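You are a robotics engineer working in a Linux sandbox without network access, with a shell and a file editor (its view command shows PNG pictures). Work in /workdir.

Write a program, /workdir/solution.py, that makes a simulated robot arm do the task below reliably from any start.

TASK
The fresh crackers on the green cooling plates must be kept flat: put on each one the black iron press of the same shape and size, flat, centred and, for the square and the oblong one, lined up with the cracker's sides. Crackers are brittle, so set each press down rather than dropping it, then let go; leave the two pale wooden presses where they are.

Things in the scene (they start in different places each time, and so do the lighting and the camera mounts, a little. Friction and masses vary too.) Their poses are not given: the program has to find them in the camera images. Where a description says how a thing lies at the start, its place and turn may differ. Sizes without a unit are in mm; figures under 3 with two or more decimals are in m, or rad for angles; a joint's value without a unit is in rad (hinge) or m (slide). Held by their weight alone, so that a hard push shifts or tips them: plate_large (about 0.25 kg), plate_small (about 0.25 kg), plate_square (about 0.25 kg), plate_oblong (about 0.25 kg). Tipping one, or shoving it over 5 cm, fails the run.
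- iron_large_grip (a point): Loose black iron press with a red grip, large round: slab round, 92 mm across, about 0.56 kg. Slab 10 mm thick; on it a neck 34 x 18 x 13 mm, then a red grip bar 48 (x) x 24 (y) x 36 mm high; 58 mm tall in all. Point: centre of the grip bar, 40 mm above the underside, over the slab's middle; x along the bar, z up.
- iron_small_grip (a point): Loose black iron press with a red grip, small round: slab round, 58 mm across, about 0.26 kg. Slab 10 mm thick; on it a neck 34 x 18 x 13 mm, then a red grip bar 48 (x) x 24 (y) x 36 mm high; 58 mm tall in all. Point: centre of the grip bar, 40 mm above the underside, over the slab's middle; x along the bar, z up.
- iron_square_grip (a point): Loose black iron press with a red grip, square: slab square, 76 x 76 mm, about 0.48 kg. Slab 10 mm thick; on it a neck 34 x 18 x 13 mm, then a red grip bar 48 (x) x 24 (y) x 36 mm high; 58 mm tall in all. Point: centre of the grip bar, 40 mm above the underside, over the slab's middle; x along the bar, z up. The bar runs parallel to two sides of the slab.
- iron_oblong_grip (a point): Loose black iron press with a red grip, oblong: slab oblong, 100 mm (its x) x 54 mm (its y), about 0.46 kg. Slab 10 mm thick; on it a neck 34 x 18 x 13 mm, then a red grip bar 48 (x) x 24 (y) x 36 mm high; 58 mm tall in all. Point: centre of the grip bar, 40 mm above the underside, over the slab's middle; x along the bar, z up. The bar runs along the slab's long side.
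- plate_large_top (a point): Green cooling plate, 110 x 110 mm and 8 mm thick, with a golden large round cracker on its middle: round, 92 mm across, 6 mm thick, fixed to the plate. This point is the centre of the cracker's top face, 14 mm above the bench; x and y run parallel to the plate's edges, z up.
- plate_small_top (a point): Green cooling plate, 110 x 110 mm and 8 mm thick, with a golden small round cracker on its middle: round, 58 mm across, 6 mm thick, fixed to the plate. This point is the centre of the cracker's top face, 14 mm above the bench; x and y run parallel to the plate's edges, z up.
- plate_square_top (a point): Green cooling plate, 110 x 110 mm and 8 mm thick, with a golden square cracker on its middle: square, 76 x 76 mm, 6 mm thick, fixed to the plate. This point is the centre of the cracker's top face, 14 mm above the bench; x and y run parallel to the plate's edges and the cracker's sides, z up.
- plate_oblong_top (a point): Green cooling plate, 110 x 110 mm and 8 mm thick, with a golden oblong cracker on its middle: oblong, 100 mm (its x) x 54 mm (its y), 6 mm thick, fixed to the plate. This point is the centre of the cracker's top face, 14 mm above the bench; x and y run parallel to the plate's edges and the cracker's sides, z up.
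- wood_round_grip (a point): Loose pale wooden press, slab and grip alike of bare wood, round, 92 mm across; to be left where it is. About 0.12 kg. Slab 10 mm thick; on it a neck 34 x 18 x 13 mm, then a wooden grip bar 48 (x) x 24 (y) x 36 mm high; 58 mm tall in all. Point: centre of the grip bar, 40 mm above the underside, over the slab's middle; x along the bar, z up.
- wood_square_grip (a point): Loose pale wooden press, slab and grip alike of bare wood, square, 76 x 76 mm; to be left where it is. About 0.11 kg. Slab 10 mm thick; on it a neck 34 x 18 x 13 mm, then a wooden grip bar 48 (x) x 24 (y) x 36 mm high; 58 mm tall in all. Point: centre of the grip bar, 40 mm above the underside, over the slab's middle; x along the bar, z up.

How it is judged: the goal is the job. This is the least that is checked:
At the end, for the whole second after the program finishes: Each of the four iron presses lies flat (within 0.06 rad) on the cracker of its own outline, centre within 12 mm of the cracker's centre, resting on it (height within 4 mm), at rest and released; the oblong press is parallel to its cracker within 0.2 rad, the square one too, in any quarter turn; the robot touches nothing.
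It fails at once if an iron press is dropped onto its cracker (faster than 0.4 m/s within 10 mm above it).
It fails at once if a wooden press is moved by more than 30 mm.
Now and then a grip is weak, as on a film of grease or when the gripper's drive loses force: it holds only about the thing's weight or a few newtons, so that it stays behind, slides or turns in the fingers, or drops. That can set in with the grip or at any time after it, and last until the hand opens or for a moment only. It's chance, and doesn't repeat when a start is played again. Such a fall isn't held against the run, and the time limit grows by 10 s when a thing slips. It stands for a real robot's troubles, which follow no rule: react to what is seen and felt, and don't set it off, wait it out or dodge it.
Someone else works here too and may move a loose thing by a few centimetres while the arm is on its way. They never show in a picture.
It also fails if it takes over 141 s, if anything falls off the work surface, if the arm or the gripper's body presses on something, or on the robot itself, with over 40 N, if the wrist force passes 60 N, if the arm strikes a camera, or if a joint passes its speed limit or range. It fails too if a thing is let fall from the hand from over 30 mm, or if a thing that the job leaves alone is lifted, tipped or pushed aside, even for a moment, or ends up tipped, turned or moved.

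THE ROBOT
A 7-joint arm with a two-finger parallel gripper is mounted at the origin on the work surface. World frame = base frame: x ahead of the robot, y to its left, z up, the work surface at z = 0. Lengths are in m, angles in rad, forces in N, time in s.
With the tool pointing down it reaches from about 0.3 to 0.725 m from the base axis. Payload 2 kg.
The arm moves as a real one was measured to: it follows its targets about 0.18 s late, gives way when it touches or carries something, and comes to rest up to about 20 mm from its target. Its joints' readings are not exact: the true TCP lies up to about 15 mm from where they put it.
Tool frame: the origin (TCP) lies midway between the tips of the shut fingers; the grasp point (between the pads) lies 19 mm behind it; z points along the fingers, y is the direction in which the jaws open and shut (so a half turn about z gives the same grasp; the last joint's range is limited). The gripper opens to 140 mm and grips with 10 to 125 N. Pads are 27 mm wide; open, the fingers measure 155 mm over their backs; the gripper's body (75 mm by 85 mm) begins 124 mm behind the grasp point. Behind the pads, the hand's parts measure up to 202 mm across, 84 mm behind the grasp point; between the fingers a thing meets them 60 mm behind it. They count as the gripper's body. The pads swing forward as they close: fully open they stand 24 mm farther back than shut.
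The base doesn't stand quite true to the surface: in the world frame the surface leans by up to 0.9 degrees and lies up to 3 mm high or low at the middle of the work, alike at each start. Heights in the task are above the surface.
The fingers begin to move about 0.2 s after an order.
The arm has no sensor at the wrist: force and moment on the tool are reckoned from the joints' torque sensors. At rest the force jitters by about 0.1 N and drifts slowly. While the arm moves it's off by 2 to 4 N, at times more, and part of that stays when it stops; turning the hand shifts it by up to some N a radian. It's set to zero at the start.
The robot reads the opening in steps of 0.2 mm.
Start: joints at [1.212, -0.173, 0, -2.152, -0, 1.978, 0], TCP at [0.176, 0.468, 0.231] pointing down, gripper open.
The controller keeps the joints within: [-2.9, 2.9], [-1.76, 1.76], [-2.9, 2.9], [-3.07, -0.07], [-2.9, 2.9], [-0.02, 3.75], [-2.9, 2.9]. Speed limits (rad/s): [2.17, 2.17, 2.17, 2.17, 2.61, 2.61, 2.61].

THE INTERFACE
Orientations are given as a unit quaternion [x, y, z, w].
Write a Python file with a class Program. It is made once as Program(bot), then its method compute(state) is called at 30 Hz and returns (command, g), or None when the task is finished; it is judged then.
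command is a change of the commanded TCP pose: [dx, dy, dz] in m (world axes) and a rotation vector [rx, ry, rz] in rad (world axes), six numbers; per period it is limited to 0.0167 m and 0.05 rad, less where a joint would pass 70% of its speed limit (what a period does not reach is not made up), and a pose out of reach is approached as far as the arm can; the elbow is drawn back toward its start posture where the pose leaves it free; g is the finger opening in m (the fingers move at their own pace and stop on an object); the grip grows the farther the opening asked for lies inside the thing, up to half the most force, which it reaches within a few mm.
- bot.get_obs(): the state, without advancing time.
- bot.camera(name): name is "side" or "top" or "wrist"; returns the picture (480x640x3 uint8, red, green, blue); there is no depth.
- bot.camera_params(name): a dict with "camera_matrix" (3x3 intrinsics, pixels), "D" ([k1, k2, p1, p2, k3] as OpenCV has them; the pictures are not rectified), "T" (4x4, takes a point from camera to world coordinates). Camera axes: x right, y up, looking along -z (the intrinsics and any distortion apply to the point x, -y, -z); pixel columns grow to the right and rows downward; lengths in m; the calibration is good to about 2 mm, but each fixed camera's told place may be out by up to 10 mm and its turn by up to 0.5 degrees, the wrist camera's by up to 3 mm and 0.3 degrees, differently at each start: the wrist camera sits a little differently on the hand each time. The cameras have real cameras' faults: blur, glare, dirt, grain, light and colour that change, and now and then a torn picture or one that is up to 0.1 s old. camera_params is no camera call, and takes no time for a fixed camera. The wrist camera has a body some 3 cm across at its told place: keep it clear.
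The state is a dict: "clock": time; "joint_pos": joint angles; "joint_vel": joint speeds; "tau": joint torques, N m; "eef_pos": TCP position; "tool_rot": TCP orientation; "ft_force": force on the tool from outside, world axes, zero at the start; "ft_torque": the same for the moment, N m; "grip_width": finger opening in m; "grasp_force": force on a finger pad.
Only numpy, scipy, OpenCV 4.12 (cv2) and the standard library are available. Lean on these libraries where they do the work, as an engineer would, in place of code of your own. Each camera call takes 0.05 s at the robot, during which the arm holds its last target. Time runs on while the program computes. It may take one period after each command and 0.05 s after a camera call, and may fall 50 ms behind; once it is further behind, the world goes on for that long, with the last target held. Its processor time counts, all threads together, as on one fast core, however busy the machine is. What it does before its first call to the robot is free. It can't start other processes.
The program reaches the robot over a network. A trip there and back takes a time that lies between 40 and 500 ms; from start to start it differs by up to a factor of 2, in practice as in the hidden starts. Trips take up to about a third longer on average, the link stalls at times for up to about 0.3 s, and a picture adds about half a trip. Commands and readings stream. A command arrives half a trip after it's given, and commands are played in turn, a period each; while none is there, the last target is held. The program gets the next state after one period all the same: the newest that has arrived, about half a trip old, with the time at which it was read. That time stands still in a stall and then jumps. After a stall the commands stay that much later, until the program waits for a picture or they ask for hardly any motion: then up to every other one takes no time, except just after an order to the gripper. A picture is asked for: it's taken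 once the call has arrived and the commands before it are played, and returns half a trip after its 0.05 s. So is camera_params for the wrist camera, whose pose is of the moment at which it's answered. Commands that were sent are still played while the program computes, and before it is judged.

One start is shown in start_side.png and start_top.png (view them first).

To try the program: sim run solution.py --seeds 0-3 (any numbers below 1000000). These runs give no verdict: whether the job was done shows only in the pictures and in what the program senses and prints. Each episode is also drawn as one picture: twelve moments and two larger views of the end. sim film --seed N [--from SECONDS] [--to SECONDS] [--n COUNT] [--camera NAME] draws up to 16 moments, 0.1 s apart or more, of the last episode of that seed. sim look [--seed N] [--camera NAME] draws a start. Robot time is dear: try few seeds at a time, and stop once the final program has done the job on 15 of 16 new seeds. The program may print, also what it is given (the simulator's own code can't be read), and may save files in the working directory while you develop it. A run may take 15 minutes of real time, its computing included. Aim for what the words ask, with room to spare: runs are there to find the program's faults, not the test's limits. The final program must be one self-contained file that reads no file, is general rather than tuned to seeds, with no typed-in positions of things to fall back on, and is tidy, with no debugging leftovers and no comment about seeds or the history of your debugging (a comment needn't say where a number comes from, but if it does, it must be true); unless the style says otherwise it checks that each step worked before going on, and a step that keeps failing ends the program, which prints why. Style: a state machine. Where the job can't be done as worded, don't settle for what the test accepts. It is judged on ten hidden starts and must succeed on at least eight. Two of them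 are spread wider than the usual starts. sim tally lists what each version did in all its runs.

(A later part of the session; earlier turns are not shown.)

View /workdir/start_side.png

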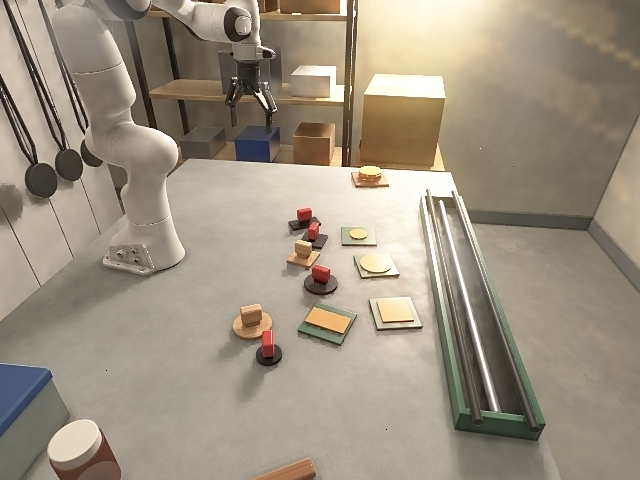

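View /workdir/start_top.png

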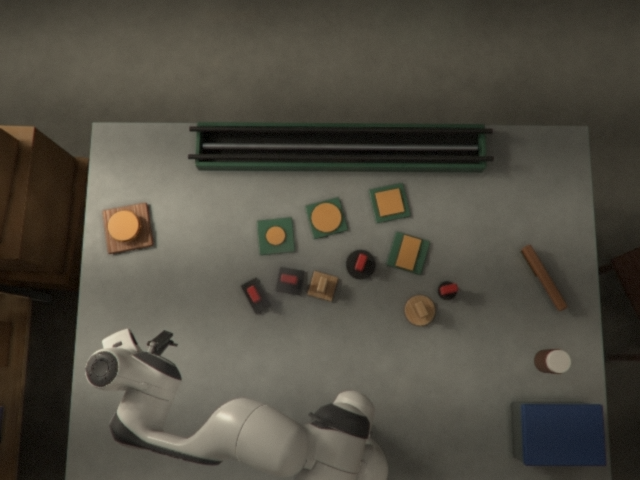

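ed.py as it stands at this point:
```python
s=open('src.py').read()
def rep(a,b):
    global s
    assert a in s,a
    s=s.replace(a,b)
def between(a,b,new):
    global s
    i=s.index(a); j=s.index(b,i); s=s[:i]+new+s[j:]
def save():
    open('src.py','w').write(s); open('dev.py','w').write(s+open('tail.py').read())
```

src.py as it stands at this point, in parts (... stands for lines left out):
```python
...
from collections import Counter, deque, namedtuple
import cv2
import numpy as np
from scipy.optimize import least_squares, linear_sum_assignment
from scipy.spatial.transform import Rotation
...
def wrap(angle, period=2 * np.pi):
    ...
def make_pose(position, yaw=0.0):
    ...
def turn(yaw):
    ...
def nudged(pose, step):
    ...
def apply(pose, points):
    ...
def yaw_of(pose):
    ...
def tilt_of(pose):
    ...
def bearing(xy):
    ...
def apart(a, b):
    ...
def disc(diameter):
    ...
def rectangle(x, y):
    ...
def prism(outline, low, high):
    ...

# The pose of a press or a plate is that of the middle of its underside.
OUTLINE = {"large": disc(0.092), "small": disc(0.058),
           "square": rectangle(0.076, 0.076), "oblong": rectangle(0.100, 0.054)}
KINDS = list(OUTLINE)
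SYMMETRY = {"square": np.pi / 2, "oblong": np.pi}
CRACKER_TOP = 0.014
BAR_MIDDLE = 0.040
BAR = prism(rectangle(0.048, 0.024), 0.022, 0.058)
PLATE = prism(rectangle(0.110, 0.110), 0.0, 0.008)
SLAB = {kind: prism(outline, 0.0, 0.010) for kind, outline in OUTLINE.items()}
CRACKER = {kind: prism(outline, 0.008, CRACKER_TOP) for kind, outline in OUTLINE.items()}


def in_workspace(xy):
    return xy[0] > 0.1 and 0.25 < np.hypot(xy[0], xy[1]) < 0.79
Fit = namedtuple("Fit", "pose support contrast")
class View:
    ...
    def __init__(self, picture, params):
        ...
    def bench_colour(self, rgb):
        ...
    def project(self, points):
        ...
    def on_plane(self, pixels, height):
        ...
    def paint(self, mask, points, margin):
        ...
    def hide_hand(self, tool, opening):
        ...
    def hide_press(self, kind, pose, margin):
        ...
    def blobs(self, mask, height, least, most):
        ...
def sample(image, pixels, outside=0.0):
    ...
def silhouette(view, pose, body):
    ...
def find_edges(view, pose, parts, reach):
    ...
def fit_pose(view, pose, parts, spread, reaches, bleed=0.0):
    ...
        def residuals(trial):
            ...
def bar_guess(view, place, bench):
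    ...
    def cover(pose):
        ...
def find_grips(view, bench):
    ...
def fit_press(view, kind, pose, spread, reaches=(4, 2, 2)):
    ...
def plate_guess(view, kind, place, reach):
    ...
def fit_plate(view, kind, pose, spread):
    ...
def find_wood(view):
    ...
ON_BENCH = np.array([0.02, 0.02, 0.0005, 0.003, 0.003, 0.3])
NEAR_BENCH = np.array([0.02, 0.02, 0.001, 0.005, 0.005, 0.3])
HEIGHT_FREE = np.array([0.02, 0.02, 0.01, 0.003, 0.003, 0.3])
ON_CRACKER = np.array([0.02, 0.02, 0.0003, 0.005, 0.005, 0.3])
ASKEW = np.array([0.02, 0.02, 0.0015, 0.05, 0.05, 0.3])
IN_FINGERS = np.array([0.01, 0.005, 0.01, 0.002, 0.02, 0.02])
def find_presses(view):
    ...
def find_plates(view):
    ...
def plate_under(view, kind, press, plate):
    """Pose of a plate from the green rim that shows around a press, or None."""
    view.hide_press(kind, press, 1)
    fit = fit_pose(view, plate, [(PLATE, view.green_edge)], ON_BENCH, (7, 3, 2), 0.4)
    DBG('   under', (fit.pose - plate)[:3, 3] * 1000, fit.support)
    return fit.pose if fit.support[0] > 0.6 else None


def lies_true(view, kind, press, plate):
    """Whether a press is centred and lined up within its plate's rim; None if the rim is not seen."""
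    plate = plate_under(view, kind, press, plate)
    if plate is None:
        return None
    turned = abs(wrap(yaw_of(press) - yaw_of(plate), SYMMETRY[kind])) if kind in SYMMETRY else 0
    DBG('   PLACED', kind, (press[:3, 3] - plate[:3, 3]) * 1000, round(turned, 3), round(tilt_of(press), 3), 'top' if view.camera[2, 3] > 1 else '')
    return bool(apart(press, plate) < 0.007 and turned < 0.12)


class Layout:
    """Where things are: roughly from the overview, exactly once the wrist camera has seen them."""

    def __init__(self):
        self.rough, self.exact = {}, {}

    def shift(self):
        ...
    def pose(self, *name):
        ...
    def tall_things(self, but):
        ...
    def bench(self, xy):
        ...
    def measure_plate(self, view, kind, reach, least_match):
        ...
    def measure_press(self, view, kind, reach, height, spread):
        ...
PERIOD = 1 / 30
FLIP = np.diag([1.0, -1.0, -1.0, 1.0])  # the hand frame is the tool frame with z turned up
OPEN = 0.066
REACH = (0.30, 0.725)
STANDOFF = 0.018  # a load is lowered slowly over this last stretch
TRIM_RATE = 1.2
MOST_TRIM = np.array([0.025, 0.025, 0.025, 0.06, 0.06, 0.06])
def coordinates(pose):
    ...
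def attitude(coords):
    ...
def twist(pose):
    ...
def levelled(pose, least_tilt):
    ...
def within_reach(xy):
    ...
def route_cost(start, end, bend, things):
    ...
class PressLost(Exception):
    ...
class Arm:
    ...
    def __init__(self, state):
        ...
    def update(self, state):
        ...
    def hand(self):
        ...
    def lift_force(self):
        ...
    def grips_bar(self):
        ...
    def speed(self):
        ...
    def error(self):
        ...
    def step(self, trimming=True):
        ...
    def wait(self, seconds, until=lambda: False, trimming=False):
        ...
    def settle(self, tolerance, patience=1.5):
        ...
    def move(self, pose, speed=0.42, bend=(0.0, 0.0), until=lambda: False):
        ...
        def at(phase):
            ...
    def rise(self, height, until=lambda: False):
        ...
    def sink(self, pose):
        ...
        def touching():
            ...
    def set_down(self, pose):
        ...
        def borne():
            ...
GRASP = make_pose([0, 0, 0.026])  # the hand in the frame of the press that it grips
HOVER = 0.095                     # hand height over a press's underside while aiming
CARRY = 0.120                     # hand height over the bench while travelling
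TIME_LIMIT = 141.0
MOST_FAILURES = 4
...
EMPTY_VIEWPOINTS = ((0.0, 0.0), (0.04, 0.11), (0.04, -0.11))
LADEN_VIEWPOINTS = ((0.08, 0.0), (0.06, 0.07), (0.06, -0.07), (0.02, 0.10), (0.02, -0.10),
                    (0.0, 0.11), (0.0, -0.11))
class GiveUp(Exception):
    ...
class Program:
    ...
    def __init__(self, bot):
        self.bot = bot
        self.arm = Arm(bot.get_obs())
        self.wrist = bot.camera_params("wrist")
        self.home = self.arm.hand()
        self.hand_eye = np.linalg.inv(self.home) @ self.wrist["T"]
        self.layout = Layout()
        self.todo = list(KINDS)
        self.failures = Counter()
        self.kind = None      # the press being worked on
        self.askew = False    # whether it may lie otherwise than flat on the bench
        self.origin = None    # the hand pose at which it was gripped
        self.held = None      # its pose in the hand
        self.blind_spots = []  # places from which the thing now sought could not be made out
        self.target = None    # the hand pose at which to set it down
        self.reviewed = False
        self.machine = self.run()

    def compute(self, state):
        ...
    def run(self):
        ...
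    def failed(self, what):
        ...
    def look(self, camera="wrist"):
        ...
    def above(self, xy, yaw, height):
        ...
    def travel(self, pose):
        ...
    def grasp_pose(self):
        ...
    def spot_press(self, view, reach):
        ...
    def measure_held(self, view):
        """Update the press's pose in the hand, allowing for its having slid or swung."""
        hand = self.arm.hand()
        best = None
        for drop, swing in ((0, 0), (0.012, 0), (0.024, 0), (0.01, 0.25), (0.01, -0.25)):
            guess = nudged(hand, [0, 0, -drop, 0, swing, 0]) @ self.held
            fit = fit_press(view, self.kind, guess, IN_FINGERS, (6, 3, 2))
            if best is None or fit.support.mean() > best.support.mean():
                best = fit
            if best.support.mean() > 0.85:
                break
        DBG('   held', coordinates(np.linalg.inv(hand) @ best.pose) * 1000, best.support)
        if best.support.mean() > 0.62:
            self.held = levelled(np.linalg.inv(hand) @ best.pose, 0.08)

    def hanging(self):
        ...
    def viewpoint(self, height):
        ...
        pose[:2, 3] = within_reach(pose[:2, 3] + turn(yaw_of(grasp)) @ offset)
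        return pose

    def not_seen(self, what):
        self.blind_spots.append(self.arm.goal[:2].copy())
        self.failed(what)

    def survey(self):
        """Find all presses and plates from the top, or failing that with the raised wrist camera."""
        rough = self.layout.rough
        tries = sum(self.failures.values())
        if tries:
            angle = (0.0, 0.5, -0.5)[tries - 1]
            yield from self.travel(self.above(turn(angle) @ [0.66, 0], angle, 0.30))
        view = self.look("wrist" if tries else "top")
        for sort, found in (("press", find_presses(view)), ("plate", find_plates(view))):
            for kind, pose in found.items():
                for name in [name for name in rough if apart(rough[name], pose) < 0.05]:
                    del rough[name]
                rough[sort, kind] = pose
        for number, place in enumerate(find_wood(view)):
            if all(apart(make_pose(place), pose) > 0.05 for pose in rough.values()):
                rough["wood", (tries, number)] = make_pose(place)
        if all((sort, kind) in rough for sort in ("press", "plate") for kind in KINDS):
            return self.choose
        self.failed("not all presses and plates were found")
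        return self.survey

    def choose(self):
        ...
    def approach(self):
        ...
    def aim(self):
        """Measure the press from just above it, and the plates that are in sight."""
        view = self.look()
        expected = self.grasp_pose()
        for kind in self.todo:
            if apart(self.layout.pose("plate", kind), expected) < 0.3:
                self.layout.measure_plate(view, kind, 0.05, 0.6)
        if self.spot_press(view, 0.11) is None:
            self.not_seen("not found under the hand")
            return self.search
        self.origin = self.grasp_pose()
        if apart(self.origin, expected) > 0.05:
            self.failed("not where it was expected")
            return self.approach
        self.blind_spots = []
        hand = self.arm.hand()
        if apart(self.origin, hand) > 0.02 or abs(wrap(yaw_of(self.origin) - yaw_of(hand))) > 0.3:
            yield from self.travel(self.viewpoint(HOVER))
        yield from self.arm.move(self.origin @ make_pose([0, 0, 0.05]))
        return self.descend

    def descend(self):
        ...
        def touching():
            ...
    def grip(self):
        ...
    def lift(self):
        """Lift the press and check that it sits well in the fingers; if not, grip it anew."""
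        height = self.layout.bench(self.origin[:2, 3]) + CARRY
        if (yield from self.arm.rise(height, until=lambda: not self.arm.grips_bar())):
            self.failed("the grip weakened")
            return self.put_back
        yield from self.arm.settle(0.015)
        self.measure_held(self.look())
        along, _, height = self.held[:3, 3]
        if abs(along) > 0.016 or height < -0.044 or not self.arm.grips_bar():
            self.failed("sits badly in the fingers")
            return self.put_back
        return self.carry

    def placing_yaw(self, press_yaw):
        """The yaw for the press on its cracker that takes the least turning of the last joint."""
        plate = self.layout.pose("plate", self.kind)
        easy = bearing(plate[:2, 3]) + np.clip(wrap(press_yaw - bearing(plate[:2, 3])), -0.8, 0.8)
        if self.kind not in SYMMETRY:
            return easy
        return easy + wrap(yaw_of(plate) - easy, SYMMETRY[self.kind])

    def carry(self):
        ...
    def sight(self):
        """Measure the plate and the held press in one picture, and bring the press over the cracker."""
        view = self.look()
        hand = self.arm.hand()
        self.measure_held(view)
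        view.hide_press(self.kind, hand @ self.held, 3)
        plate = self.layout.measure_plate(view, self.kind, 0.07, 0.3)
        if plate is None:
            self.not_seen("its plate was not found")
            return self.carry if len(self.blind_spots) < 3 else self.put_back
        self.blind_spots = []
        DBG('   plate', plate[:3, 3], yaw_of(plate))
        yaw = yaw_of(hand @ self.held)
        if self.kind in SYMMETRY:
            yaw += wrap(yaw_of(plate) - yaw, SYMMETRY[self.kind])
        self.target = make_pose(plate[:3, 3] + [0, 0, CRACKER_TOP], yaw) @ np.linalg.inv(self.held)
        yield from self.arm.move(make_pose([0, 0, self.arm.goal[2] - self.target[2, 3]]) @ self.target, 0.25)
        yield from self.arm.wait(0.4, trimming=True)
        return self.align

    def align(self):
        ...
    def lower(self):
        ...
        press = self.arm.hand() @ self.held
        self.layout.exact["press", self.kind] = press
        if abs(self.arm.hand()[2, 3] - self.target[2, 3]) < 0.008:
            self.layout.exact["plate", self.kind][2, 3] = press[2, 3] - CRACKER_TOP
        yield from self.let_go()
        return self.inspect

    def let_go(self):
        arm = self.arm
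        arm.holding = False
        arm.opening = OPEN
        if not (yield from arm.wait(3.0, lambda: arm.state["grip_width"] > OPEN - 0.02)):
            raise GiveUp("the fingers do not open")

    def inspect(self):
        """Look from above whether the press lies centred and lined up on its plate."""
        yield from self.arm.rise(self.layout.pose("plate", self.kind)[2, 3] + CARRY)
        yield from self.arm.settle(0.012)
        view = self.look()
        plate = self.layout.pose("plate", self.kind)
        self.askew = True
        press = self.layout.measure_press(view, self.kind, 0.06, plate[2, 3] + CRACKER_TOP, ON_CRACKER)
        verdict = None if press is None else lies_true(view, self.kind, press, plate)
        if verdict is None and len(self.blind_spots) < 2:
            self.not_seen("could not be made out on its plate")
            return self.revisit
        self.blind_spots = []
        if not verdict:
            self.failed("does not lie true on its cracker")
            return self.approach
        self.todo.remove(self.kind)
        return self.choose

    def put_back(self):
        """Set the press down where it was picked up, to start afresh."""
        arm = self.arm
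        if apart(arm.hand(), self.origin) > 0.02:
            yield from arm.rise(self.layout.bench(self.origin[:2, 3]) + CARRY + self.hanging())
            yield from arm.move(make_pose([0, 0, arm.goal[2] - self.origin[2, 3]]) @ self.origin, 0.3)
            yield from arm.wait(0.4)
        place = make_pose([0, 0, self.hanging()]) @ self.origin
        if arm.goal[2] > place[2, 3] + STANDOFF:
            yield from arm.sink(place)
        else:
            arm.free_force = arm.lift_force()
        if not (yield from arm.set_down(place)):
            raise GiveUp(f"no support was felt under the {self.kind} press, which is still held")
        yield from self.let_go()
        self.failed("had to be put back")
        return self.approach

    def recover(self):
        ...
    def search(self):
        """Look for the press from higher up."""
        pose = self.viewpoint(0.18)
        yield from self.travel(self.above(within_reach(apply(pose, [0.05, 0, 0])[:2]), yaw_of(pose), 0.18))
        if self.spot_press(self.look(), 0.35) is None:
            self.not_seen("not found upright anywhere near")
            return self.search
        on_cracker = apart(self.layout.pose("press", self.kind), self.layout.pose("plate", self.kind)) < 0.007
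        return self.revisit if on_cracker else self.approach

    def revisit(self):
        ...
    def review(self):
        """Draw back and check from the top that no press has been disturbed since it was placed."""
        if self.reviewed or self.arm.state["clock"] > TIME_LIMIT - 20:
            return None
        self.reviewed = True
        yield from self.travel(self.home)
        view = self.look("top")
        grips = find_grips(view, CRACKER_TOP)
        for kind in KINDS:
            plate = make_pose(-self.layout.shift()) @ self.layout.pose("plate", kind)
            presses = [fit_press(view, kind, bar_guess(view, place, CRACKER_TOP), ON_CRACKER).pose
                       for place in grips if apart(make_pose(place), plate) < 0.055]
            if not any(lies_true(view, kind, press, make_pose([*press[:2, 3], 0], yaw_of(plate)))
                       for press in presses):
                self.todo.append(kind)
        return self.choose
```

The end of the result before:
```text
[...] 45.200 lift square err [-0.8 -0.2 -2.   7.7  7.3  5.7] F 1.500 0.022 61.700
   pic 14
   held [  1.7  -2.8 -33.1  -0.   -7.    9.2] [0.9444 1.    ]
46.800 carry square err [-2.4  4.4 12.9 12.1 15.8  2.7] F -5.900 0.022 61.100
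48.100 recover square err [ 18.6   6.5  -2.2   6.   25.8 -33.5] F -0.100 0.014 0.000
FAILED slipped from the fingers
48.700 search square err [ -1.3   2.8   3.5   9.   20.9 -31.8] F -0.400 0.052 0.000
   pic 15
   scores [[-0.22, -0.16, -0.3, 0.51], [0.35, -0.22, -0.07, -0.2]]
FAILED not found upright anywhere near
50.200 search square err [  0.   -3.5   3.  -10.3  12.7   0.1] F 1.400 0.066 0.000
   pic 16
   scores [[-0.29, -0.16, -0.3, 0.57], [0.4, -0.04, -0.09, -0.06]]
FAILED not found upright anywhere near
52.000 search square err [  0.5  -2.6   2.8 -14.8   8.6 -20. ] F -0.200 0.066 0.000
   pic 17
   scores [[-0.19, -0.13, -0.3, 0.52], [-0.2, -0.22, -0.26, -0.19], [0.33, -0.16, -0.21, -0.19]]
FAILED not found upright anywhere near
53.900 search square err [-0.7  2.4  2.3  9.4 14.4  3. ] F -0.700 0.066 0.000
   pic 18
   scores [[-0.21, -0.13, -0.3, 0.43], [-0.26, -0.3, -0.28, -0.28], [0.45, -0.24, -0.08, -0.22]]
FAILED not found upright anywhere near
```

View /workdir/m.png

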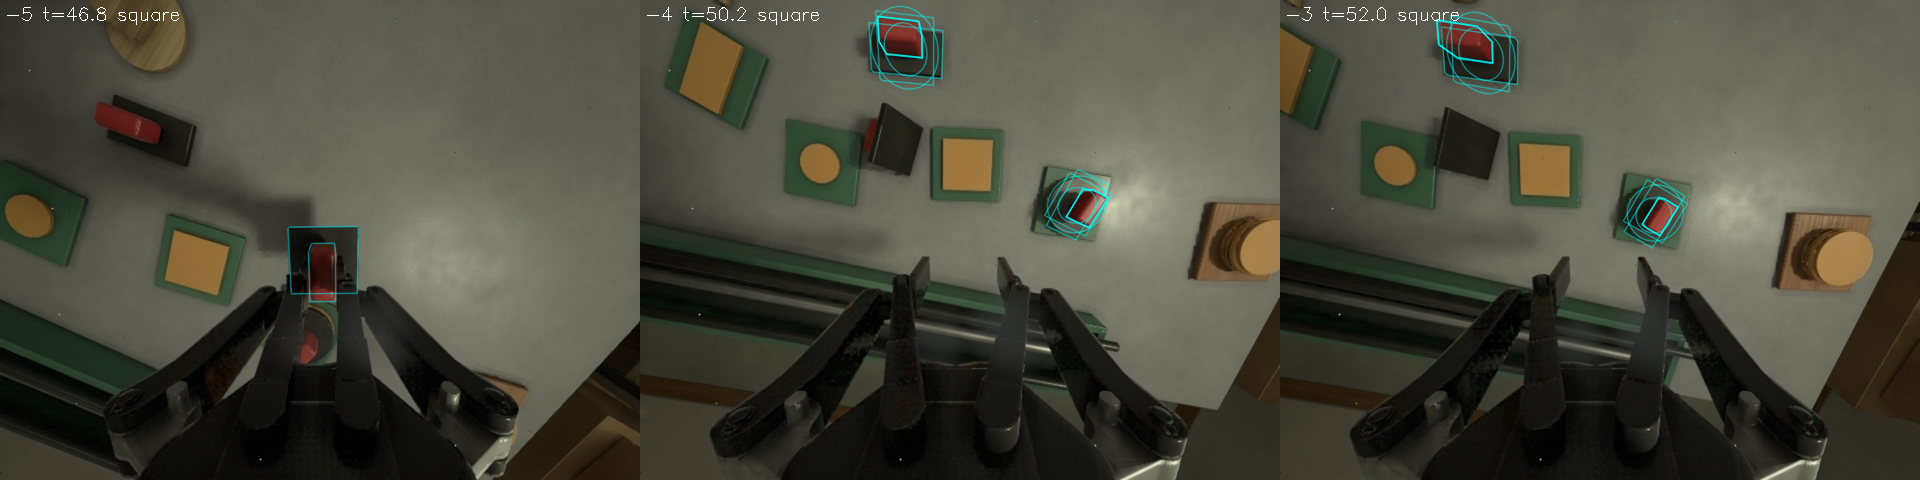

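```bash
cd /workdir; python3 - <<'E'
from ed import *
between("def lies_true","class Layout",'''def misfit(view, kind, press, plate):
    """How far a press is off its plate's centre and out of line with it, or None if not seen."""
    plate = plate_under(view, kind, press, plate)
    if plate is None:
        return None
    turned = abs(wrap(yaw_of(press) - yaw_of(plate), SYMMETRY[kind])) if kind in SYMMETRY else 0.0
    DBG('   PLACED', kind, (press[:3, 3] - plate[:3, 3]) * 1000, round(turned, 3), round(tilt_of(press), 3), 'top' if view.camera[2, 3] > 1 else '')
    return apart(press, plate), turned


def lies_true(error):
    return error is not None and error[0] < MOST_OFFSET and error[1] < MOST_TURN


''')
rep("BAR_MIDDLE = 0.040\n","BAR_MIDDLE = 0.040\nMOST_OFFSET, MOST_TURN = 0.007, 0.12  # a press further out than this is placed again\n")
rep('self.kind)) < 0.007','self.kind)) < MOST_OFFSET')
rep("verdict = None if press is None else lies_true(","error = None if press is None else misfit(")
rep("if verdict is None and","if error is None and"); rep("if not verdict:","if not lies_true(error):")
rep("        self.todo.remove(self.kind)\n",'''        print(f"{self.kind} press: placed {1000 * error[0]:.1f} mm off centre, {error[1]:.2f} rad out of line")
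        self.todo.remove(self.kind)
''')
rep("lies_true(view, kind, press, make_pose([*press[:2, 3], 0], yaw_of(plate)))","lies_true(misfit(view, kind, press, make_pose([*press[:2, 3], 0], yaw_of(plate))))")
between("        yaw = yaw_of(hand @ self.held)","    def lower",'''        yield from self.centre_over_cracker()
        yield from self.arm.wait(0.4, trimming=True)
        return self.align

    def align(self):
        """Stop just above the cracker and take out what is left of the offset."""
        arm = self.arm
        if not (yield from arm.sink(self.target)):
            yield from arm.rise(arm.hand()[2, 3] + STANDOFF)
        yield from arm.settle(0.004, patience=0.4)
        view = self.look()
        held = self.measure_held(view)
        change = np.linalg.inv(self.held) @ held
        if np.linalg.norm(change[:3, 3]) > 0.012 or tilt_of(change) > 0.12:
            self.failed("shifted in the fingers")
            self.held = held
        plate = plate_under(view, self.kind, arm.hand() @ self.held, self.layout.pose("plate", self.kind))
        if plate is not None:
            self.layout.exact["plate", self.kind][:2, 3] = plate[:2, 3]
        yield from self.centre_over_cracker()
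        return self.lower

''')
rep('''        if best.support.mean() > 0.62:
            self.held = levelled(np.linalg.inv(hand) @ best.pose, 0.08)
''','''        return levelled(np.linalg.inv(hand) @ best.pose, 0.08) if best.support.mean() > 0.62 else self.held
''')
rep("fit.support.mean() > best.support.mean():","fit.support.mean() > best.support.mean() + 0.05:")
rep("Update the press's pose in the hand, allowing for its having slid or swung.","The press's pose in the hand, where it may have slid or swung; the last known if unclear.")
rep("        self.measure_held(self.look())","        self.held = self.measure_held(self.look())")
rep("        self.measure_held(view)","        self.held = self.measure_held(view)")
rep("self.kind, 0.07, 0.3)","self.kind, 0.07 + 0.02 * len(self.blind_spots), 0.3)")
rep("place = make_pose([0, 0, self.hanging()]) @ self.origin","place = self.origin @ np.linalg.inv(self.held @ GRASP)")
rep('''        self.failed("had to be put back")''','''        self.blind_spots = []
        self.failed("had to be put back")''')
import ed
def cut(a,b):
    i=ed.s.index(a); j=ed.s.index(b,i); t=ed.s[i:j]; ed.s=ed.s[:i]+ed.s[j:]; return t
h=cut("    def placing_yaw","    def carry")+cut("    def let_go","    def inspect")
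rep("    def survey(self):",h+'''    def centre_over_cracker(self):
        """Work out the hand pose that lays the press true on its cracker, and move above it."""
        plate = self.layout.pose("plate", self.kind)
        yaw = self.arm.goal[5] + yaw_of(self.held)
        if self.kind in SYMMETRY:
            yaw += wrap(yaw_of(plate) - yaw, SYMMETRY[self.kind])
        self.target = make_pose(plate[:3, 3] + [0, 0, CRACKER_TOP], yaw) @ np.linalg.inv(self.held)
        height = max(self.arm.goal[2] - self.target[2, 3], STANDOFF)
        yield from self.arm.move(make_pose([0, 0, height]) @ self.target, 0.25)

    # The states. Per press: approach, aim, descend, grip, lift, carry, sight, align, lower, inspect.

    def survey(self):''')
rep('''        if self.reviewed or self.arm.state["clock"] > TIME_LIMIT - 20:
            return None
''','''        if self.reviewed:
            return None
        if self.arm.state["clock"] > TIME_LIMIT - 20:
            print("No time is left for a last look from the top.")
            return None
''')
save()
E
grep -v 'DBG(' src.py > solution.py; sed -n '/^class Layout/,$p' solution.py; awk 'length>115' solution.py
```

```bash
cd /workdir; sim run solution.py --seeds 100-107
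```

```text
class Layout:
    """Where things are: roughly from the overview, exactly once the wrist camera has seen them."""

    def __init__(self):
        self.rough, self.exact = {}, {}

    def shift(self):
        """By how much the wrist camera and the overview disagree."""
        shifts = [pose[:2, 3] - self.rough[seen][:2, 3] for seen, pose in self.exact.items()]
        shifts = [shift for shift in shifts if np.linalg.norm(shift) < 0.07] or [np.zeros(2)]
        return np.r_[np.median(shifts, axis=0), 0]

    def pose(self, *name):
        return self.exact[name] if name in self.exact else make_pose(self.shift()) @ self.rough[name]

    def tall_things(self, but):
        return [(name[0], self.pose(*name)[:2, 3]) for name in self.rough
                if name[0] != "plate" and name != ("press", but)]

    def bench(self, xy):
        """Height of the bench in the arm's readings, from the plates measured near a place."""
        plates = [pose for name, pose in self.exact.items() if name[0] == "plate"]
        weights = [1 / (1 + np.sum((pose[:2, 3] - xy) ** 2) / 0.2 ** 2) for pose in plates]
        return np.average([0.0] + [pose[2, 3] for pose in plates], weights=[0.2] + weights)

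    def measure_plate(self, view, kind, reach, least_match):
        place = self.pose("plate", kind)[:2, 3]
        match, guess = plate_guess(view, kind, np.r_[place, self.bench(place)], reach)
        if match < least_match:
            return None
        fit = fit_plate(view, kind, guess, HEIGHT_FREE)
        if fit.support.min() < 0.55:
            return None
        self.exact["plate", kind] = make_pose(fit.pose[:3, 3], yaw_of(fit.pose))
        return self.exact["plate", kind]

    def measure_press(self, view, kind, reach, height, spread):
        """Pick a press out from the grips near its last place, by outline and by nearness."""
        last = self.pose("press", kind)
        fits = []
        for place in find_grips(view, height):
            if np.linalg.norm(place[:2] - last[:2, 3]) < reach:
                guess = bar_guess(view, place, height)
                fits.append([fit_press(view, other, guess, spread) for other in KINDS])
        scores = [[fit.support.prod() - 3 * min(apart(fit.pose, self.pose("press", other)), 0.1)
                   for fit, other in zip(row, KINDS)] for row in fits]
        for i, k in zip(*linear_sum_assignment(np.reshape(scores, (-1, len(KINDS))), maximize=True)):
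            fit = fits[i][k]
            if KINDS[k] == kind and fit.support[0] > 0.4 and fit.support.sum() > 0.8:
                self.exact["press", kind] = fit.pose
                return fit.pose
        return None


# -------------------------------------------------------------------- motion

PERIOD = 1 / 30
FLIP = np.diag([1.0, -1.0, -1.0, 1.0])  # the hand frame is the tool frame with z turned up
OPEN = 0.066
REACH = (0.30, 0.725)
STANDOFF = 0.018  # a load is lowered slowly over this last stretch
TRIM_RATE = 1.2
MOST_TRIM = np.array([0.025, 0.025, 0.025, 0.06, 0.06, 0.06])


def coordinates(pose):
    """A hand pose as x, y, z, lean about world x and y, and yaw."""
    axis = np.array([-pose[1, 2], pose[0, 2], 0.0])
    lean = axis / np.sinc(tilt_of(pose) / np.pi)
    upright = Rotation.from_rotvec(-lean).as_matrix() @ pose[:3, :3]
    return np.r_[pose[:3, 3], lean[:2], yaw_of(upright)]


def attitude(coords):
    return Rotation.from_rotvec([coords[3], coords[4], 0]) * Rotation.from_rotvec([0, 0, coords[5]])


def twist(pose):
    """How far the last joint is turned from its middle at a hand pose."""
    return wrap(yaw_of(pose) - bearing(pose[:2, 3]))


def levelled(pose, least_tilt):
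    """The pose with a tilt too small to be trusted taken out."""
    if tilt_of(pose) > least_tilt:
        return pose
    return make_pose(apply(pose, [0, 0, BAR_MIDDLE]) - [0, 0, BAR_MIDDLE], yaw_of(pose))


def within_reach(xy):
    radius = np.linalg.norm(xy)
    return xy * np.clip(radius, *REACH) / radius


def route_cost(start, end, bend, things):
    """Length of a bent route, plus a charge for leaving the reach or passing over tall things."""
    u = np.linspace(0, 1, 25)[:, None]
    path = start + u * (end - start) + 4 * u * (1 - u) * bend
    length = np.linalg.norm(np.diff(path, axis=0), axis=1).sum()
    radius = np.linalg.norm(path[1:], axis=1)
    cost = length + 100 * np.abs(radius - np.clip(radius, *REACH)).max()
    for sort, place in things:
        overlap = max(1 - np.linalg.norm(path - place, axis=1).min() / 0.12, 0)
        cost += overlap * (1.5 if sort == "wood" else 0.7)
    return cost


class PressLost(Exception):
    pass


class Arm:
    """Smooth moves of the hand. The moves are generators that yield one command a period."""

    def __init__(self, state):
        self.state = state
        self.goal = coordinates(self.hand())
        self.sent = self.goal.copy()
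        self.trim = np.zeros(6)
        self.past_goals = deque([self.goal.copy()], maxlen=15)
        self.readings = deque([state], maxlen=6)
        self.opening = OPEN
        self.holding = False
        self.free_force = 0.0  # the upward force read while the load hangs free

    def update(self, state):
        if state["clock"] > self.readings[-1]["clock"]:
            self.readings.append(state)
        self.state = state

    def hand(self):
        tool = make_pose(self.state["eef_pos"])
        tool[:3, :3] = Rotation.from_quat(self.state["tool_rot"]).as_matrix()
        return tool @ FLIP

    def lift_force(self):
        return np.mean([state["ft_force"][2] for state in self.readings])

    def grips_bar(self):
        return 0.018 < self.state["grip_width"] < 0.028 and self.state["grasp_force"] > 20

    def speed(self):
        first, last = self.readings[0], self.readings[-1]
        return np.linalg.norm(np.subtract(last["eef_pos"], first["eef_pos"])) / max(last["clock"] - first["clock"], PERIOD)

    def error(self):
        error = self.goal - coordinates(self.hand())
        error[5] = wrap(error[5])
        return error

    def step(self, trimming=True):
        """Send the goal, trimmed against sag and friction on the axes where it stands still."""
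        self.past_goals.append(self.goal.copy())
        if trimming:
            travel = np.ptp(self.past_goals, axis=0)
            still = travel < [0.002, 0.002, 0.002, 0.01, 0.01, 0.01]
            if still[:2].all() and travel[2] < 0.02:
                self.trim = np.clip(self.trim + TRIM_RATE * PERIOD * still * self.error(), -MOST_TRIM, MOST_TRIM)
        target = self.goal + self.trim
        command = np.r_[(target - self.sent)[:3], (attitude(target) * attitude(self.sent).inv()).as_rotvec()]
        self.sent = target
        yield command, self.opening
        if self.holding and self.state["grip_width"] < 0.015:
            raise PressLost

    def wait(self, seconds, until=lambda: False, trimming=False):
        for _ in range(round(seconds / PERIOD)):
            yield from self.step(trimming)
            if until():
                return True
        return False

    def settle(self, tolerance, patience=1.5):
        yield from self.wait(0.3, trimming=True)
        yield from self.wait(patience, lambda: np.abs(self.error()[:3]).max() < tolerance, trimming=True)
        yield from self.wait(1.0, lambda: self.speed() < 0.008)

    def move(self, pose, speed=0.42, bend=(0.0, 0.0), until=lambda: False):
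        """Go to a hand pose; returns True if 'until' cut the move short."""
        start, end = self.goal.copy(), coordinates(pose)
        end[5] = bearing(end) + wrap(end[5] - bearing(end))
        bend = np.r_[bend, np.zeros(4)]

        def at(phase):
            u = (1 - np.cos(np.pi * phase)) / 2
            return start + u * (end - start) + 4 * u * (1 - u) * bend

        path = at(np.linspace(0, 1, 41)[:, None])
        rates = 40 * np.diff(path, axis=0)
        swing = 40 * np.diff(bearing(path.T))
        pace = np.linalg.norm(rates[:, :3], axis=1).max()
        seconds = max(pace / speed, np.sqrt(2 * pace), np.linalg.norm(rates[:, 3:], axis=1).max() / 1.3,
                      np.abs(swing).max() / 1.2, np.abs(rates[:, 5] - swing).max() / 1.4, 0.2)
        for phase in np.linspace(0, 1, int(seconds / PERIOD) + 2)[1:]:
            self.goal = at(phase)
            yield from self.step()
            if until():
                return True
        return False

    def rise(self, height, until=lambda: False):
        pose = make_pose([self.goal[0], self.goal[1], height])
        pose[:3, :3] = attitude(self.goal).as_matrix()
        return height > self.goal[2] + 0.005 and (yield from self.move(pose, 0.2, until=until))

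    def sink(self, pose):
        """Lower the load to just above a hand pose; False if it touches something on the way."""
        self.free_force = self.lift_force()

        def touching():
            return self.lift_force() > self.free_force + 7

        return not ((yield from self.move(make_pose([0, 0, STANDOFF]) @ pose, 0.12, until=touching))
                    or (yield from self.wait(0.3, touching, trimming=True)))

    def set_down(self, pose):
        """Go on slowly toward a hand pose and past it until the load is borne; True if it is."""
        def borne():
            early = self.state["eef_pos"][2] > pose[2, 3] + 0.004  # an early touch needs firmer proof
            return self.lift_force() > self.free_force + (8 if early else 5)

        while self.goal[2] > pose[2, 3] - 0.035:
            if borne():
                yield from self.wait(0.35)
                if borne() and self.speed() < 0.008:
                    return True
            self.goal[2] -= 0.018 * PERIOD
            yield from self.step()
        return False


# ------------------------------------------------------------- state machine

GRASP = make_pose([0, 0, 0.026])  # the hand in the frame of the press that it grips
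HOVER = 0.095                     # hand height over a press's underside while aiming
CARRY = 0.120                     # hand height over the bench while travelling
TIME_LIMIT = 141.0
MOST_FAILURES = 4
# Where the hand stands off a thing, in its own axes, to look at it; glare calls for another side.
EMPTY_VIEWPOINTS = ((0.0, 0.0), (0.04, 0.11), (0.04, -0.11))
LADEN_VIEWPOINTS = ((0.08, 0.0), (0.06, 0.07), (0.06, -0.07), (0.02, 0.10), (0.02, -0.10),
                    (0.0, 0.11), (0.0, -0.11))


class GiveUp(Exception):
    pass


class Program:
    """Each state is a generator method: it yields commands and returns the next state."""

    def __init__(self, bot):
        self.bot = bot
        self.arm = Arm(bot.get_obs())
        self.wrist = bot.camera_params("wrist")
        self.home = self.arm.hand()
        self.hand_eye = np.linalg.inv(self.home) @ self.wrist["T"]
        self.layout = Layout()
        self.todo = list(KINDS)
        self.failures = Counter()
        self.kind = None      # the press being worked on
        self.askew = False    # whether it may lie otherwise than flat on the bench
        self.origin = None    # the hand pose at which it was gripped
        self.held = None      # its pose in the hand
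        self.blind_spots = []  # places from which the thing now sought could not be made out
        self.target = None    # the hand pose at which to set it down
        self.reviewed = False
        self.machine = self.run()

    def compute(self, state):
        self.arm.update(state)
        return next(self.machine, None)

    def run(self):
        state = self.survey
        while state:
            try:
                state = yield from state()
            except PressLost:
                state = self.recover
            except GiveUp as reason:
                print(f"Stopped: {reason}. Not placed: {', '.join(self.todo)}.")
                return
        print("All four presses lie on their crackers.")

    def failed(self, what):
        message = f"{self.kind} press: {what}" if self.kind else what
        print(message)
        self.failures[message] += 1
        if self.failures[message] >= MOST_FAILURES and not self.arm.holding:
            raise GiveUp(f"{message}, {self.failures[message]} times")

    def look(self, camera="wrist"):
        picture = self.bot.camera(camera)
        if camera != "wrist":
            return View(picture, self.bot.camera_params(camera))
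        self.arm.update(self.bot.get_obs())
        hand = self.arm.hand()
        view = View(picture, dict(self.wrist, T=hand @ self.hand_eye))
        view.hide_hand(hand @ FLIP, self.arm.state["grip_width"])
        return view

    def above(self, xy, yaw, height):
        return make_pose([xy[0], xy[1], self.layout.bench(xy) + height], yaw)

    def travel(self, pose):
        """Take the empty hand to a pose, clear of all things and round the arm's base."""
        yield from self.arm.rise(self.layout.bench(self.arm.goal[:2]) + HOVER)
        middle = (self.arm.goal[:2] + pose[:2, 3]) / 2
        radius = min(0.4, np.linalg.norm(self.arm.goal[:2]), np.linalg.norm(pose[:2, 3]))
        yield from self.arm.move(pose, bend=middle * max(radius / np.linalg.norm(middle) - 1, 0))
        yield from self.arm.settle(0.012)

    def grasp_pose(self):
        """Of the two grasps a half turn apart, the one that suits the last joint."""
        press = levelled(self.layout.pose("press", self.kind), 0.13)
        now = twist(self.arm.hand())
        grasps = [press @ GRASP @ make_pose([0, 0, 0], yaw) for yaw in (0, np.pi)]
        return min(grasps, key=lambda pose: abs(twist(pose)) + 0.25 * abs(twist(pose) - now))

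    def spot_press(self, view, reach):
        bench = self.layout.bench(self.layout.pose("press", self.kind)[:2, 3])
        if self.askew:
            return self.layout.measure_press(view, self.kind, reach, bench + CRACKER_TOP / 2, ASKEW)
        return self.layout.measure_press(view, self.kind, reach, bench, NEAR_BENCH)

    def measure_held(self, view):
        """The press's pose in the hand, where it may have slid or swung; the last known if unclear."""
        hand = self.arm.hand()
        best = None
        for drop, swing in ((0, 0), (0.012, 0), (0.024, 0), (0.01, 0.25), (0.01, -0.25)):
            guess = nudged(hand, [0, 0, -drop, 0, swing, 0]) @ self.held
            fit = fit_press(view, self.kind, guess, IN_FINGERS, (6, 3, 2))
            if best is None or fit.support.mean() > best.support.mean() + 0.05:
                best = fit
            if best.support.mean() > 0.85:
                break
        return levelled(np.linalg.inv(hand) @ best.pose, 0.08) if best.support.mean() > 0.62 else self.held

    def hanging(self):
        """How much lower than planned the press sits in the fingers."""
        return max(-self.held[2, 3] - GRASP[2, 3], 0)

    def viewpoint(self, height):
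        """A hand pose over the press, or beside it if it could not be made out from there."""
        grasp = self.grasp_pose()
        pose = grasp @ make_pose([0, 0, height - GRASP[2, 3]])
        offset = EMPTY_VIEWPOINTS[len(self.blind_spots) % len(EMPTY_VIEWPOINTS)]
        pose[:2, 3] = within_reach(pose[:2, 3] + turn(yaw_of(grasp)) @ offset)
        return pose

    def not_seen(self, what):
        self.blind_spots.append(self.arm.goal[:2].copy())
        self.failed(what)

    def placing_yaw(self, press_yaw):
        """The yaw for the press on its cracker that takes the least turning of the last joint."""
        plate = self.layout.pose("plate", self.kind)
        easy = bearing(plate[:2, 3]) + np.clip(wrap(press_yaw - bearing(plate[:2, 3])), -0.8, 0.8)
        if self.kind not in SYMMETRY:
            return easy
        return easy + wrap(yaw_of(plate) - easy, SYMMETRY[self.kind])

    def let_go(self):
        arm = self.arm
        arm.holding = False
        arm.opening = OPEN
        if not (yield from arm.wait(3.0, lambda: arm.state["grip_width"] > OPEN - 0.02)):
            raise GiveUp("the fingers do not open")

    def centre_over_cracker(self):
        """Work out the hand pose that lays the press true on its cracker, and move above it."""
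        plate = self.layout.pose("plate", self.kind)
        yaw = self.arm.goal[5] + yaw_of(self.held)
        if self.kind in SYMMETRY:
            yaw += wrap(yaw_of(plate) - yaw, SYMMETRY[self.kind])
        self.target = make_pose(plate[:3, 3] + [0, 0, CRACKER_TOP], yaw) @ np.linalg.inv(self.held)
        height = max(self.arm.goal[2] - self.target[2, 3], STANDOFF)
        yield from self.arm.move(make_pose([0, 0, height]) @ self.target, 0.25)

    # The states. Per press: approach, aim, descend, grip, lift, carry, sight, align, lower, inspect.

    def survey(self):
        """Find all presses and plates from the top, or failing that with the raised wrist camera."""
        rough = self.layout.rough
        tries = sum(self.failures.values())
        if tries:
            angle = (0.0, 0.5, -0.5)[tries - 1]
            yield from self.travel(self.above(turn(angle) @ [0.66, 0], angle, 0.30))
        view = self.look("wrist" if tries else "top")
        for sort, found in (("press", find_presses(view)), ("plate", find_plates(view))):
            for kind, pose in found.items():
                for name in [name for name in rough if apart(rough[name], pose) < 0.05]:
                    del rough[name]
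                rough[sort, kind] = pose
        for number, place in enumerate(find_wood(view)):
            if all(apart(make_pose(place), pose) > 0.05 for pose in rough.values()):
                rough["wood", (tries, number)] = make_pose(place)
        if all((sort, kind) in rough for sort in ("press", "plate") for kind in KINDS):
            return self.choose
        self.failed("not all presses and plates were found")
        return self.survey

    def choose(self):
        yield from self.arm.step()
        if not self.todo:
            return self.review
        self.kind = min(self.todo, key=lambda kind: apart(self.layout.pose("press", kind), self.arm.hand()))
        self.askew = False
        return self.revisit if self.reviewed else self.approach

    def approach(self):
        yield from self.travel(self.viewpoint(HOVER))
        return self.aim

    def aim(self):
        """Measure the press from just above it, and the plates that are in sight."""
        view = self.look()
        expected = self.grasp_pose()
        for kind in self.todo:
            if apart(self.layout.pose("plate", kind), expected) < 0.3:
                self.layout.measure_plate(view, kind, 0.05, 0.6)
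        if self.spot_press(view, 0.11) is None:
            self.not_seen("not found under the hand")
            return self.search
        self.origin = self.grasp_pose()
        if apart(self.origin, expected) > 0.05:
            self.failed("not where it was expected")
            return self.approach
        self.blind_spots = []
        hand = self.arm.hand()
        if apart(self.origin, hand) > 0.02 or abs(wrap(yaw_of(self.origin) - yaw_of(hand))) > 0.3:
            yield from self.travel(self.viewpoint(HOVER))
        yield from self.arm.move(self.origin @ make_pose([0, 0, 0.05]))
        return self.descend

    def descend(self):
        """Lower the open fingers round the grip, and check that it has not moved away."""
        arm = self.arm
        free = arm.lift_force()

        def touching():
            return arm.lift_force() > free + 7

        if (yield from arm.move(self.origin, 0.07, until=touching)) or (yield from arm.wait(0.3, touching)):
            yield from arm.rise(self.origin[2, 3] + HOVER - GRASP[2, 3])
            self.failed("the fingers met something on the way down")
            return self.approach
        yield from arm.settle(0.004, patience=0.5)
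        if self.spot_press(self.look(), 0.06) is not None:
            grasp = self.grasp_pose()
            if apart(grasp, arm.hand()) > 0.015:
                self.failed("not between the fingers")
                return self.approach
            if apart(grasp, arm.hand()) > 0.006:
                self.origin[:2, 3] += grasp[:2, 3] - arm.hand()[:2, 3]
                yield from arm.move(self.origin)
                yield from arm.wait(0.3)
        return self.grip

    def grip(self):
        arm = self.arm
        for opening in np.linspace(0.044, 0.022, 13):
            arm.opening = opening
            yield from arm.step(trimming=False)
        arm.opening = 0.0
        yield from arm.wait(2.0, lambda: arm.state["grasp_force"] > 20 or arm.state["grip_width"] < 0.025)
        yield from arm.wait(0.25)
        if not (yield from arm.wait(0.4, arm.grips_bar)):
            yield from self.let_go()
            self.failed("the fingers did not close firmly on its grip")
            return self.approach
        arm.holding = True
        self.held = np.linalg.inv(GRASP)
        return self.lift

    def lift(self):
        """Lift the press and check that it sits well in the fingers; if not, grip it anew."""
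        height = self.layout.bench(self.origin[:2, 3]) + CARRY
        if (yield from self.arm.rise(height, until=lambda: not self.arm.grips_bar())):
            self.failed("the grip weakened")
            return self.put_back
        yield from self.arm.settle(0.015)
        self.held = self.measure_held(self.look())
        along, _, height = self.held[:3, 3]
        if abs(along) > 0.016 or height < -0.044 or not self.arm.grips_bar():
            self.failed("sits badly in the fingers")
            return self.put_back
        return self.carry

    def carry(self):
        """Carry the press to a place beside its plate from which the wrist camera sees the plate."""
        start = self.arm.goal[:2]
        plate = self.layout.pose("plate", self.kind)[:2, 3]
        yaw = self.placing_yaw(self.arm.goal[5])
        things = self.layout.tall_things(but=self.kind)
        routes = []
        for offset in LADEN_VIEWPOINTS:
            wanted = plate + turn(yaw) @ offset
            end = within_reach(wanted)
            charge = 30 * np.linalg.norm(end - wanted)
            charge += sum(max(3 - 15 * np.linalg.norm(end - spot), 0) for spot in self.blind_spots)
            across = turn(bearing(end - start))[:, 1]
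            routes += [(route_cost(start, end, across * bulge, things) + charge, end, across * bulge)
                       for bulge in np.linspace(-0.16, 0.16, 9)]
        _, end, bend = min(routes, key=lambda route: route[0])
        yield from self.arm.move(self.above(end, yaw, CARRY + self.hanging()), 0.32, bend)
        yield from self.arm.settle(0.012)
        return self.sight

    def sight(self):
        """Measure the plate and the held press in one picture, and bring the press over the cracker."""
        view = self.look()
        hand = self.arm.hand()
        self.held = self.measure_held(view)
        view.hide_press(self.kind, hand @ self.held, 3)
        plate = self.layout.measure_plate(view, self.kind, 0.07 + 0.02 * len(self.blind_spots), 0.3)
        if plate is None:
            self.not_seen("its plate was not found")
            return self.carry if len(self.blind_spots) < 3 else self.put_back
        self.blind_spots = []
        yield from self.centre_over_cracker()
        yield from self.arm.wait(0.4, trimming=True)
        return self.align

    def align(self):
        """Stop just above the cracker and take out what is left of the offset."""
        arm = self.arm
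        if not (yield from arm.sink(self.target)):
            yield from arm.rise(arm.hand()[2, 3] + STANDOFF)
        yield from arm.settle(0.004, patience=0.4)
        view = self.look()
        held = self.measure_held(view)
        change = np.linalg.inv(self.held) @ held
        if np.linalg.norm(change[:3, 3]) > 0.012 or tilt_of(change) > 0.12:
            self.failed("shifted in the fingers")
            self.held = held
        plate = plate_under(view, self.kind, arm.hand() @ self.held, self.layout.pose("plate", self.kind))
        if plate is not None:
            self.layout.exact["plate", self.kind][:2, 3] = plate[:2, 3]
        yield from self.centre_over_cracker()
        return self.lower

    def lower(self):
        if not (yield from self.arm.set_down(self.target)):
            self.failed("no cracker was felt under it")
            return self.put_back
        press = self.arm.hand() @ self.held
        self.layout.exact["press", self.kind] = press
        if abs(self.arm.hand()[2, 3] - self.target[2, 3]) < 0.008:
            self.layout.exact["plate", self.kind][2, 3] = press[2, 3] - CRACKER_TOP
        yield from self.let_go()
        return self.inspect

    def inspect(self):
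        """Look from above whether the press lies centred and lined up on its plate."""
        yield from self.arm.rise(self.layout.pose("plate", self.kind)[2, 3] + CARRY)
        yield from self.arm.settle(0.012)
        view = self.look()
        plate = self.layout.pose("plate", self.kind)
        self.askew = True
        press = self.layout.measure_press(view, self.kind, 0.06, plate[2, 3] + CRACKER_TOP, ON_CRACKER)
        error = None if press is None else misfit(view, self.kind, press, plate)
        if error is None and len(self.blind_spots) < 2:
            self.not_seen("could not be made out on its plate")
            return self.revisit
        self.blind_spots = []
        if not lies_true(error):
            self.failed("does not lie true on its cracker")
            return self.approach
        print(f"{self.kind} press: placed {1000 * error[0]:.1f} mm off centre, {error[1]:.2f} rad out of line")
        self.todo.remove(self.kind)
        return self.choose

    def put_back(self):
        """Set the press down where it was picked up, to start afresh."""
        arm = self.arm
        if apart(arm.hand(), self.origin) > 0.02:
            yield from arm.rise(self.layout.bench(self.origin[:2, 3]) + CARRY + self.hanging())
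            yield from arm.move(make_pose([0, 0, arm.goal[2] - self.origin[2, 3]]) @ self.origin, 0.3)
            yield from arm.wait(0.4)
        place = self.origin @ np.linalg.inv(self.held @ GRASP)
        if arm.goal[2] > place[2, 3] + STANDOFF:
            yield from arm.sink(place)
        else:
            arm.free_force = arm.lift_force()
        if not (yield from arm.set_down(place)):
            raise GiveUp(f"no support was felt under the {self.kind} press, which is still held")
        yield from self.let_go()
        self.blind_spots = []
        self.failed("had to be put back")
        return self.approach

    def recover(self):
        """The press has left the fingers: expect it under the hand."""
        hand = self.arm.hand()
        stayed_behind = apart(hand, self.origin) < 0.015
        self.askew = self.askew or not stayed_behind
        self.layout.exact["press", self.kind] = self.above(hand[:2, 3], yaw_of(hand), 0.0)
        yield from self.let_go()
        self.failed("slipped from the fingers")
        return self.approach if stayed_behind else self.search

    def search(self):
        """Look for the press from higher up."""
        pose = self.viewpoint(0.18)
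        yield from self.travel(self.above(within_reach(apply(pose, [0.05, 0, 0])[:2]), yaw_of(pose), 0.18))
        if self.spot_press(self.look(), 0.35) is None:
            self.not_seen("not found upright anywhere near")
            return self.search
        on_cracker = apart(self.layout.pose("press", self.kind), self.layout.pose("plate", self.kind)) < MOST_OFFSET
        return self.revisit if on_cracker else self.approach

    def revisit(self):
        yield from self.travel(self.viewpoint(CARRY - CRACKER_TOP))
        return self.inspect

    def review(self):
        """Draw back and check from the top that no press has been disturbed since it was placed."""
        if self.reviewed:
            return None
        if self.arm.state["clock"] > TIME_LIMIT - 20:
            print("No time is left for a last look from the top.")
            return None
        self.reviewed = True
        yield from self.travel(self.home)
        view = self.look("top")
        grips = find_grips(view, CRACKER_TOP)
        for kind in KINDS:
            plate = make_pose(-self.layout.shift()) @ self.layout.pose("plate", kind)
            presses = [fit_press(view, kind, bar_guess(view, place, CRACKER_TOP), ON_CRACKER).pose
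                       for place in grips if apart(make_pose(place), plate) < 0.055]
            if not any(lies_true(misfit(view, kind, press, make_pose([*press[:2, 3], 0], yaw_of(plate))))
                       for press in presses):
                self.todo.append(kind)
        return self.choose
    return fit_pose(view, pose, [(CRACKER[kind], view.gold_edge), (PLATE, view.green_edge)], spread, (6, 3, 2), 0.4)
        return np.linalg.norm(np.subtract(last["eef_pos"], first["eef_pos"])) / max(last["clock"] - first["clock"], PERIOD)
        on_cracker = apart(self.layout.pose("press", self.kind), self.layout.pose("plate", self.kind)) < MOST_OFFSET
```

```text
seed 100: ran (103.72 s, 2.26 s of it while the program computed)
  peaks (forces smoothed over 0.04 s; joint_speed as a share of its limit): {'wrist_N': 7.98, 'joint_speed': 0.64}
  printed:
    large press: shifted in the fingers
    large press: does not lie true on its cracker
    large press: placed 2.5 mm off centre, 0.00 rad out of line
    square press: placed 0.9 mm off centre, 0.03 rad out of line
    small press: could not be made out on its plate
    small press: placed 4.4 mm off centre, 0.00 rad out of line
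    oblong press: placed 1.5 mm off centre, 0.03 rad out of line
    All four presses lie on their crackers.
seed 101: ran (83.63 s, 1.62 s of it while the program computed)
  peaks (forces smoothed over 0.04 s; joint_speed as a share of its limit): {'wrist_N': 8.94, 'joint_speed': 0.6}
  printed:
    small press: placed 2.7 mm off centre, 0.00 rad out of line
    oblong press: placed 1.1 mm off centre, 0.03 rad out of line
    square press: placed 3.5 mm off centre, 0.01 rad out of line
    large press: placed 0.6 mm off centre, 0.00 rad out of line
    All four presses lie on their crackers.
seed 102: ran (77.16 s, 1.77 s of it while the program computed)
  peaks (forces smoothed over 0.04 s; joint_speed as a share of its limit): {'wrist_N': 7.6, 'joint_speed': 0.69}; upsets: ['iron_large was moved 26 mm at 2.0 s']
  printed:
    square press: placed 4.2 mm off centre, 0.00 rad out of line
    small press: placed 3.0 mm off centre, 0.00 rad out of line
    oblong press: placed 4.8 mm off centre, 0.00 rad out of line
    large press: placed 3.8 mm off centre, 0.00 rad out of line
    All four presses lie on their crackers.
seed 103: ran (85.14 s, 1.87 s of it while the program computed)
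  peaks (forces smoothed over 0.04 s; joint_speed as a share of its limit): {'wrist_N': 7.96, 'joint_speed': 0.6}; upsets: ['iron_large was moved 18 mm at 6.3 s']
  printed:
    not all presses and plates were found
    small press: placed 3.7 mm off centre, 0.00 rad out of line
    oblong press: placed 3.5 mm off centre, 0.00 rad out of line
    square press: could not be made out on its plate
    square press: placed 1.1 mm off centre, 0.01 rad out of line
    large press: placed 2.7 mm off centre, 0.00 rad out of line
    All four presses lie on their crackers.
seed 104: ran (86.42 s, 1.74 s of it while the program computed)
  peaks (forces smoothed over 0.04 s; joint_speed as a share of its limit): {'wrist_N': 8.04, 'joint_speed': 0.53}
  printed:
    large press: placed 2.8 mm off centre, 0.00 rad out of line
    square press: placed 3.5 mm off centre, 0.00 rad out of line
    oblong press: placed 0.9 mm off centre, 0.04 rad out of line
    small press: placed 1.5 mm off centre, 0.00 rad out of line
    All four presses lie on their crackers.
seed 105: ran (82.76 s, 1.43 s of it while the program computed)
  peaks (forces smoothed over 0.04 s; joint_speed as a share of its limit): {'wrist_N': 7.88, 'joint_speed': 0.53}; upsets: ['iron_large was moved 29 mm at 21.4 s']
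  printed:
    small press: placed 1.2 mm off centre, 0.00 rad out of line
    square press: placed 2.2 mm off centre, 0.01 rad out of line
    oblong press: placed 3.0 mm off centre, 0.03 rad out of line
    large press: placed 2.2 mm off centre, 0.00 rad out of line
    All four presses lie on their crackers.
seed 106: ran (91.36 s, 1.72 s of it while the program computed)
  peaks (forces smoothed over 0.04 s; joint_speed as a share of its limit): {'wrist_N': 10.47, 'joint_speed': 0.68}
  printed:
    square press: the grip weakened
    square press: had to be put back
    square press: placed 0.5 mm off centre, 0.00 rad out of line
    oblong press: placed 5.7 mm off centre, 0.01 rad out of line
    large press: placed 1.0 mm off centre, 0.00 rad out of line
    small press: placed 1.5 mm off centre, 0.00 rad out of line
    All four presses lie on their crackers.
seed 107: ran (85.9 s, 1.66 s of it while the program computed)
  peaks (forces smoothed over 0.04 s; joint_speed as a share of its limit): {'wrist_N': 8.09, 'joint_speed': 0.58}
  printed:
    square press: placed 1.6 mm off centre, 0.01 rad out of line
    large press: placed 5.7 mm off centre, 0.00 rad out of line
    small press: placed 2.0 mm off centre, 0.00 rad out of line
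    oblong press: placed 3.0 mm off centre, 0.01 rad out of line
    All four presses lie on their crackers.
seed 100 drawn, picture: /workdir/pics/film_28_100.png
seed 101 drawn, picture: /workdir/pics/film_28_101.png
seed 102 drawn, picture: /workdir/pics/film_28_102.png
seed 103 drawn, picture: /workdir/pics/film_28_103.png
seed 104 drawn, picture: /workdir/pics/film_28_104.png
seed 105 drawn, picture: /workdir/pics/film_28_105.png
seed 106 drawn, picture: /workdir/pics/film_28_106.png
seed 107 drawn, picture: /workdir/pics/film_28_107.png
8 run
```

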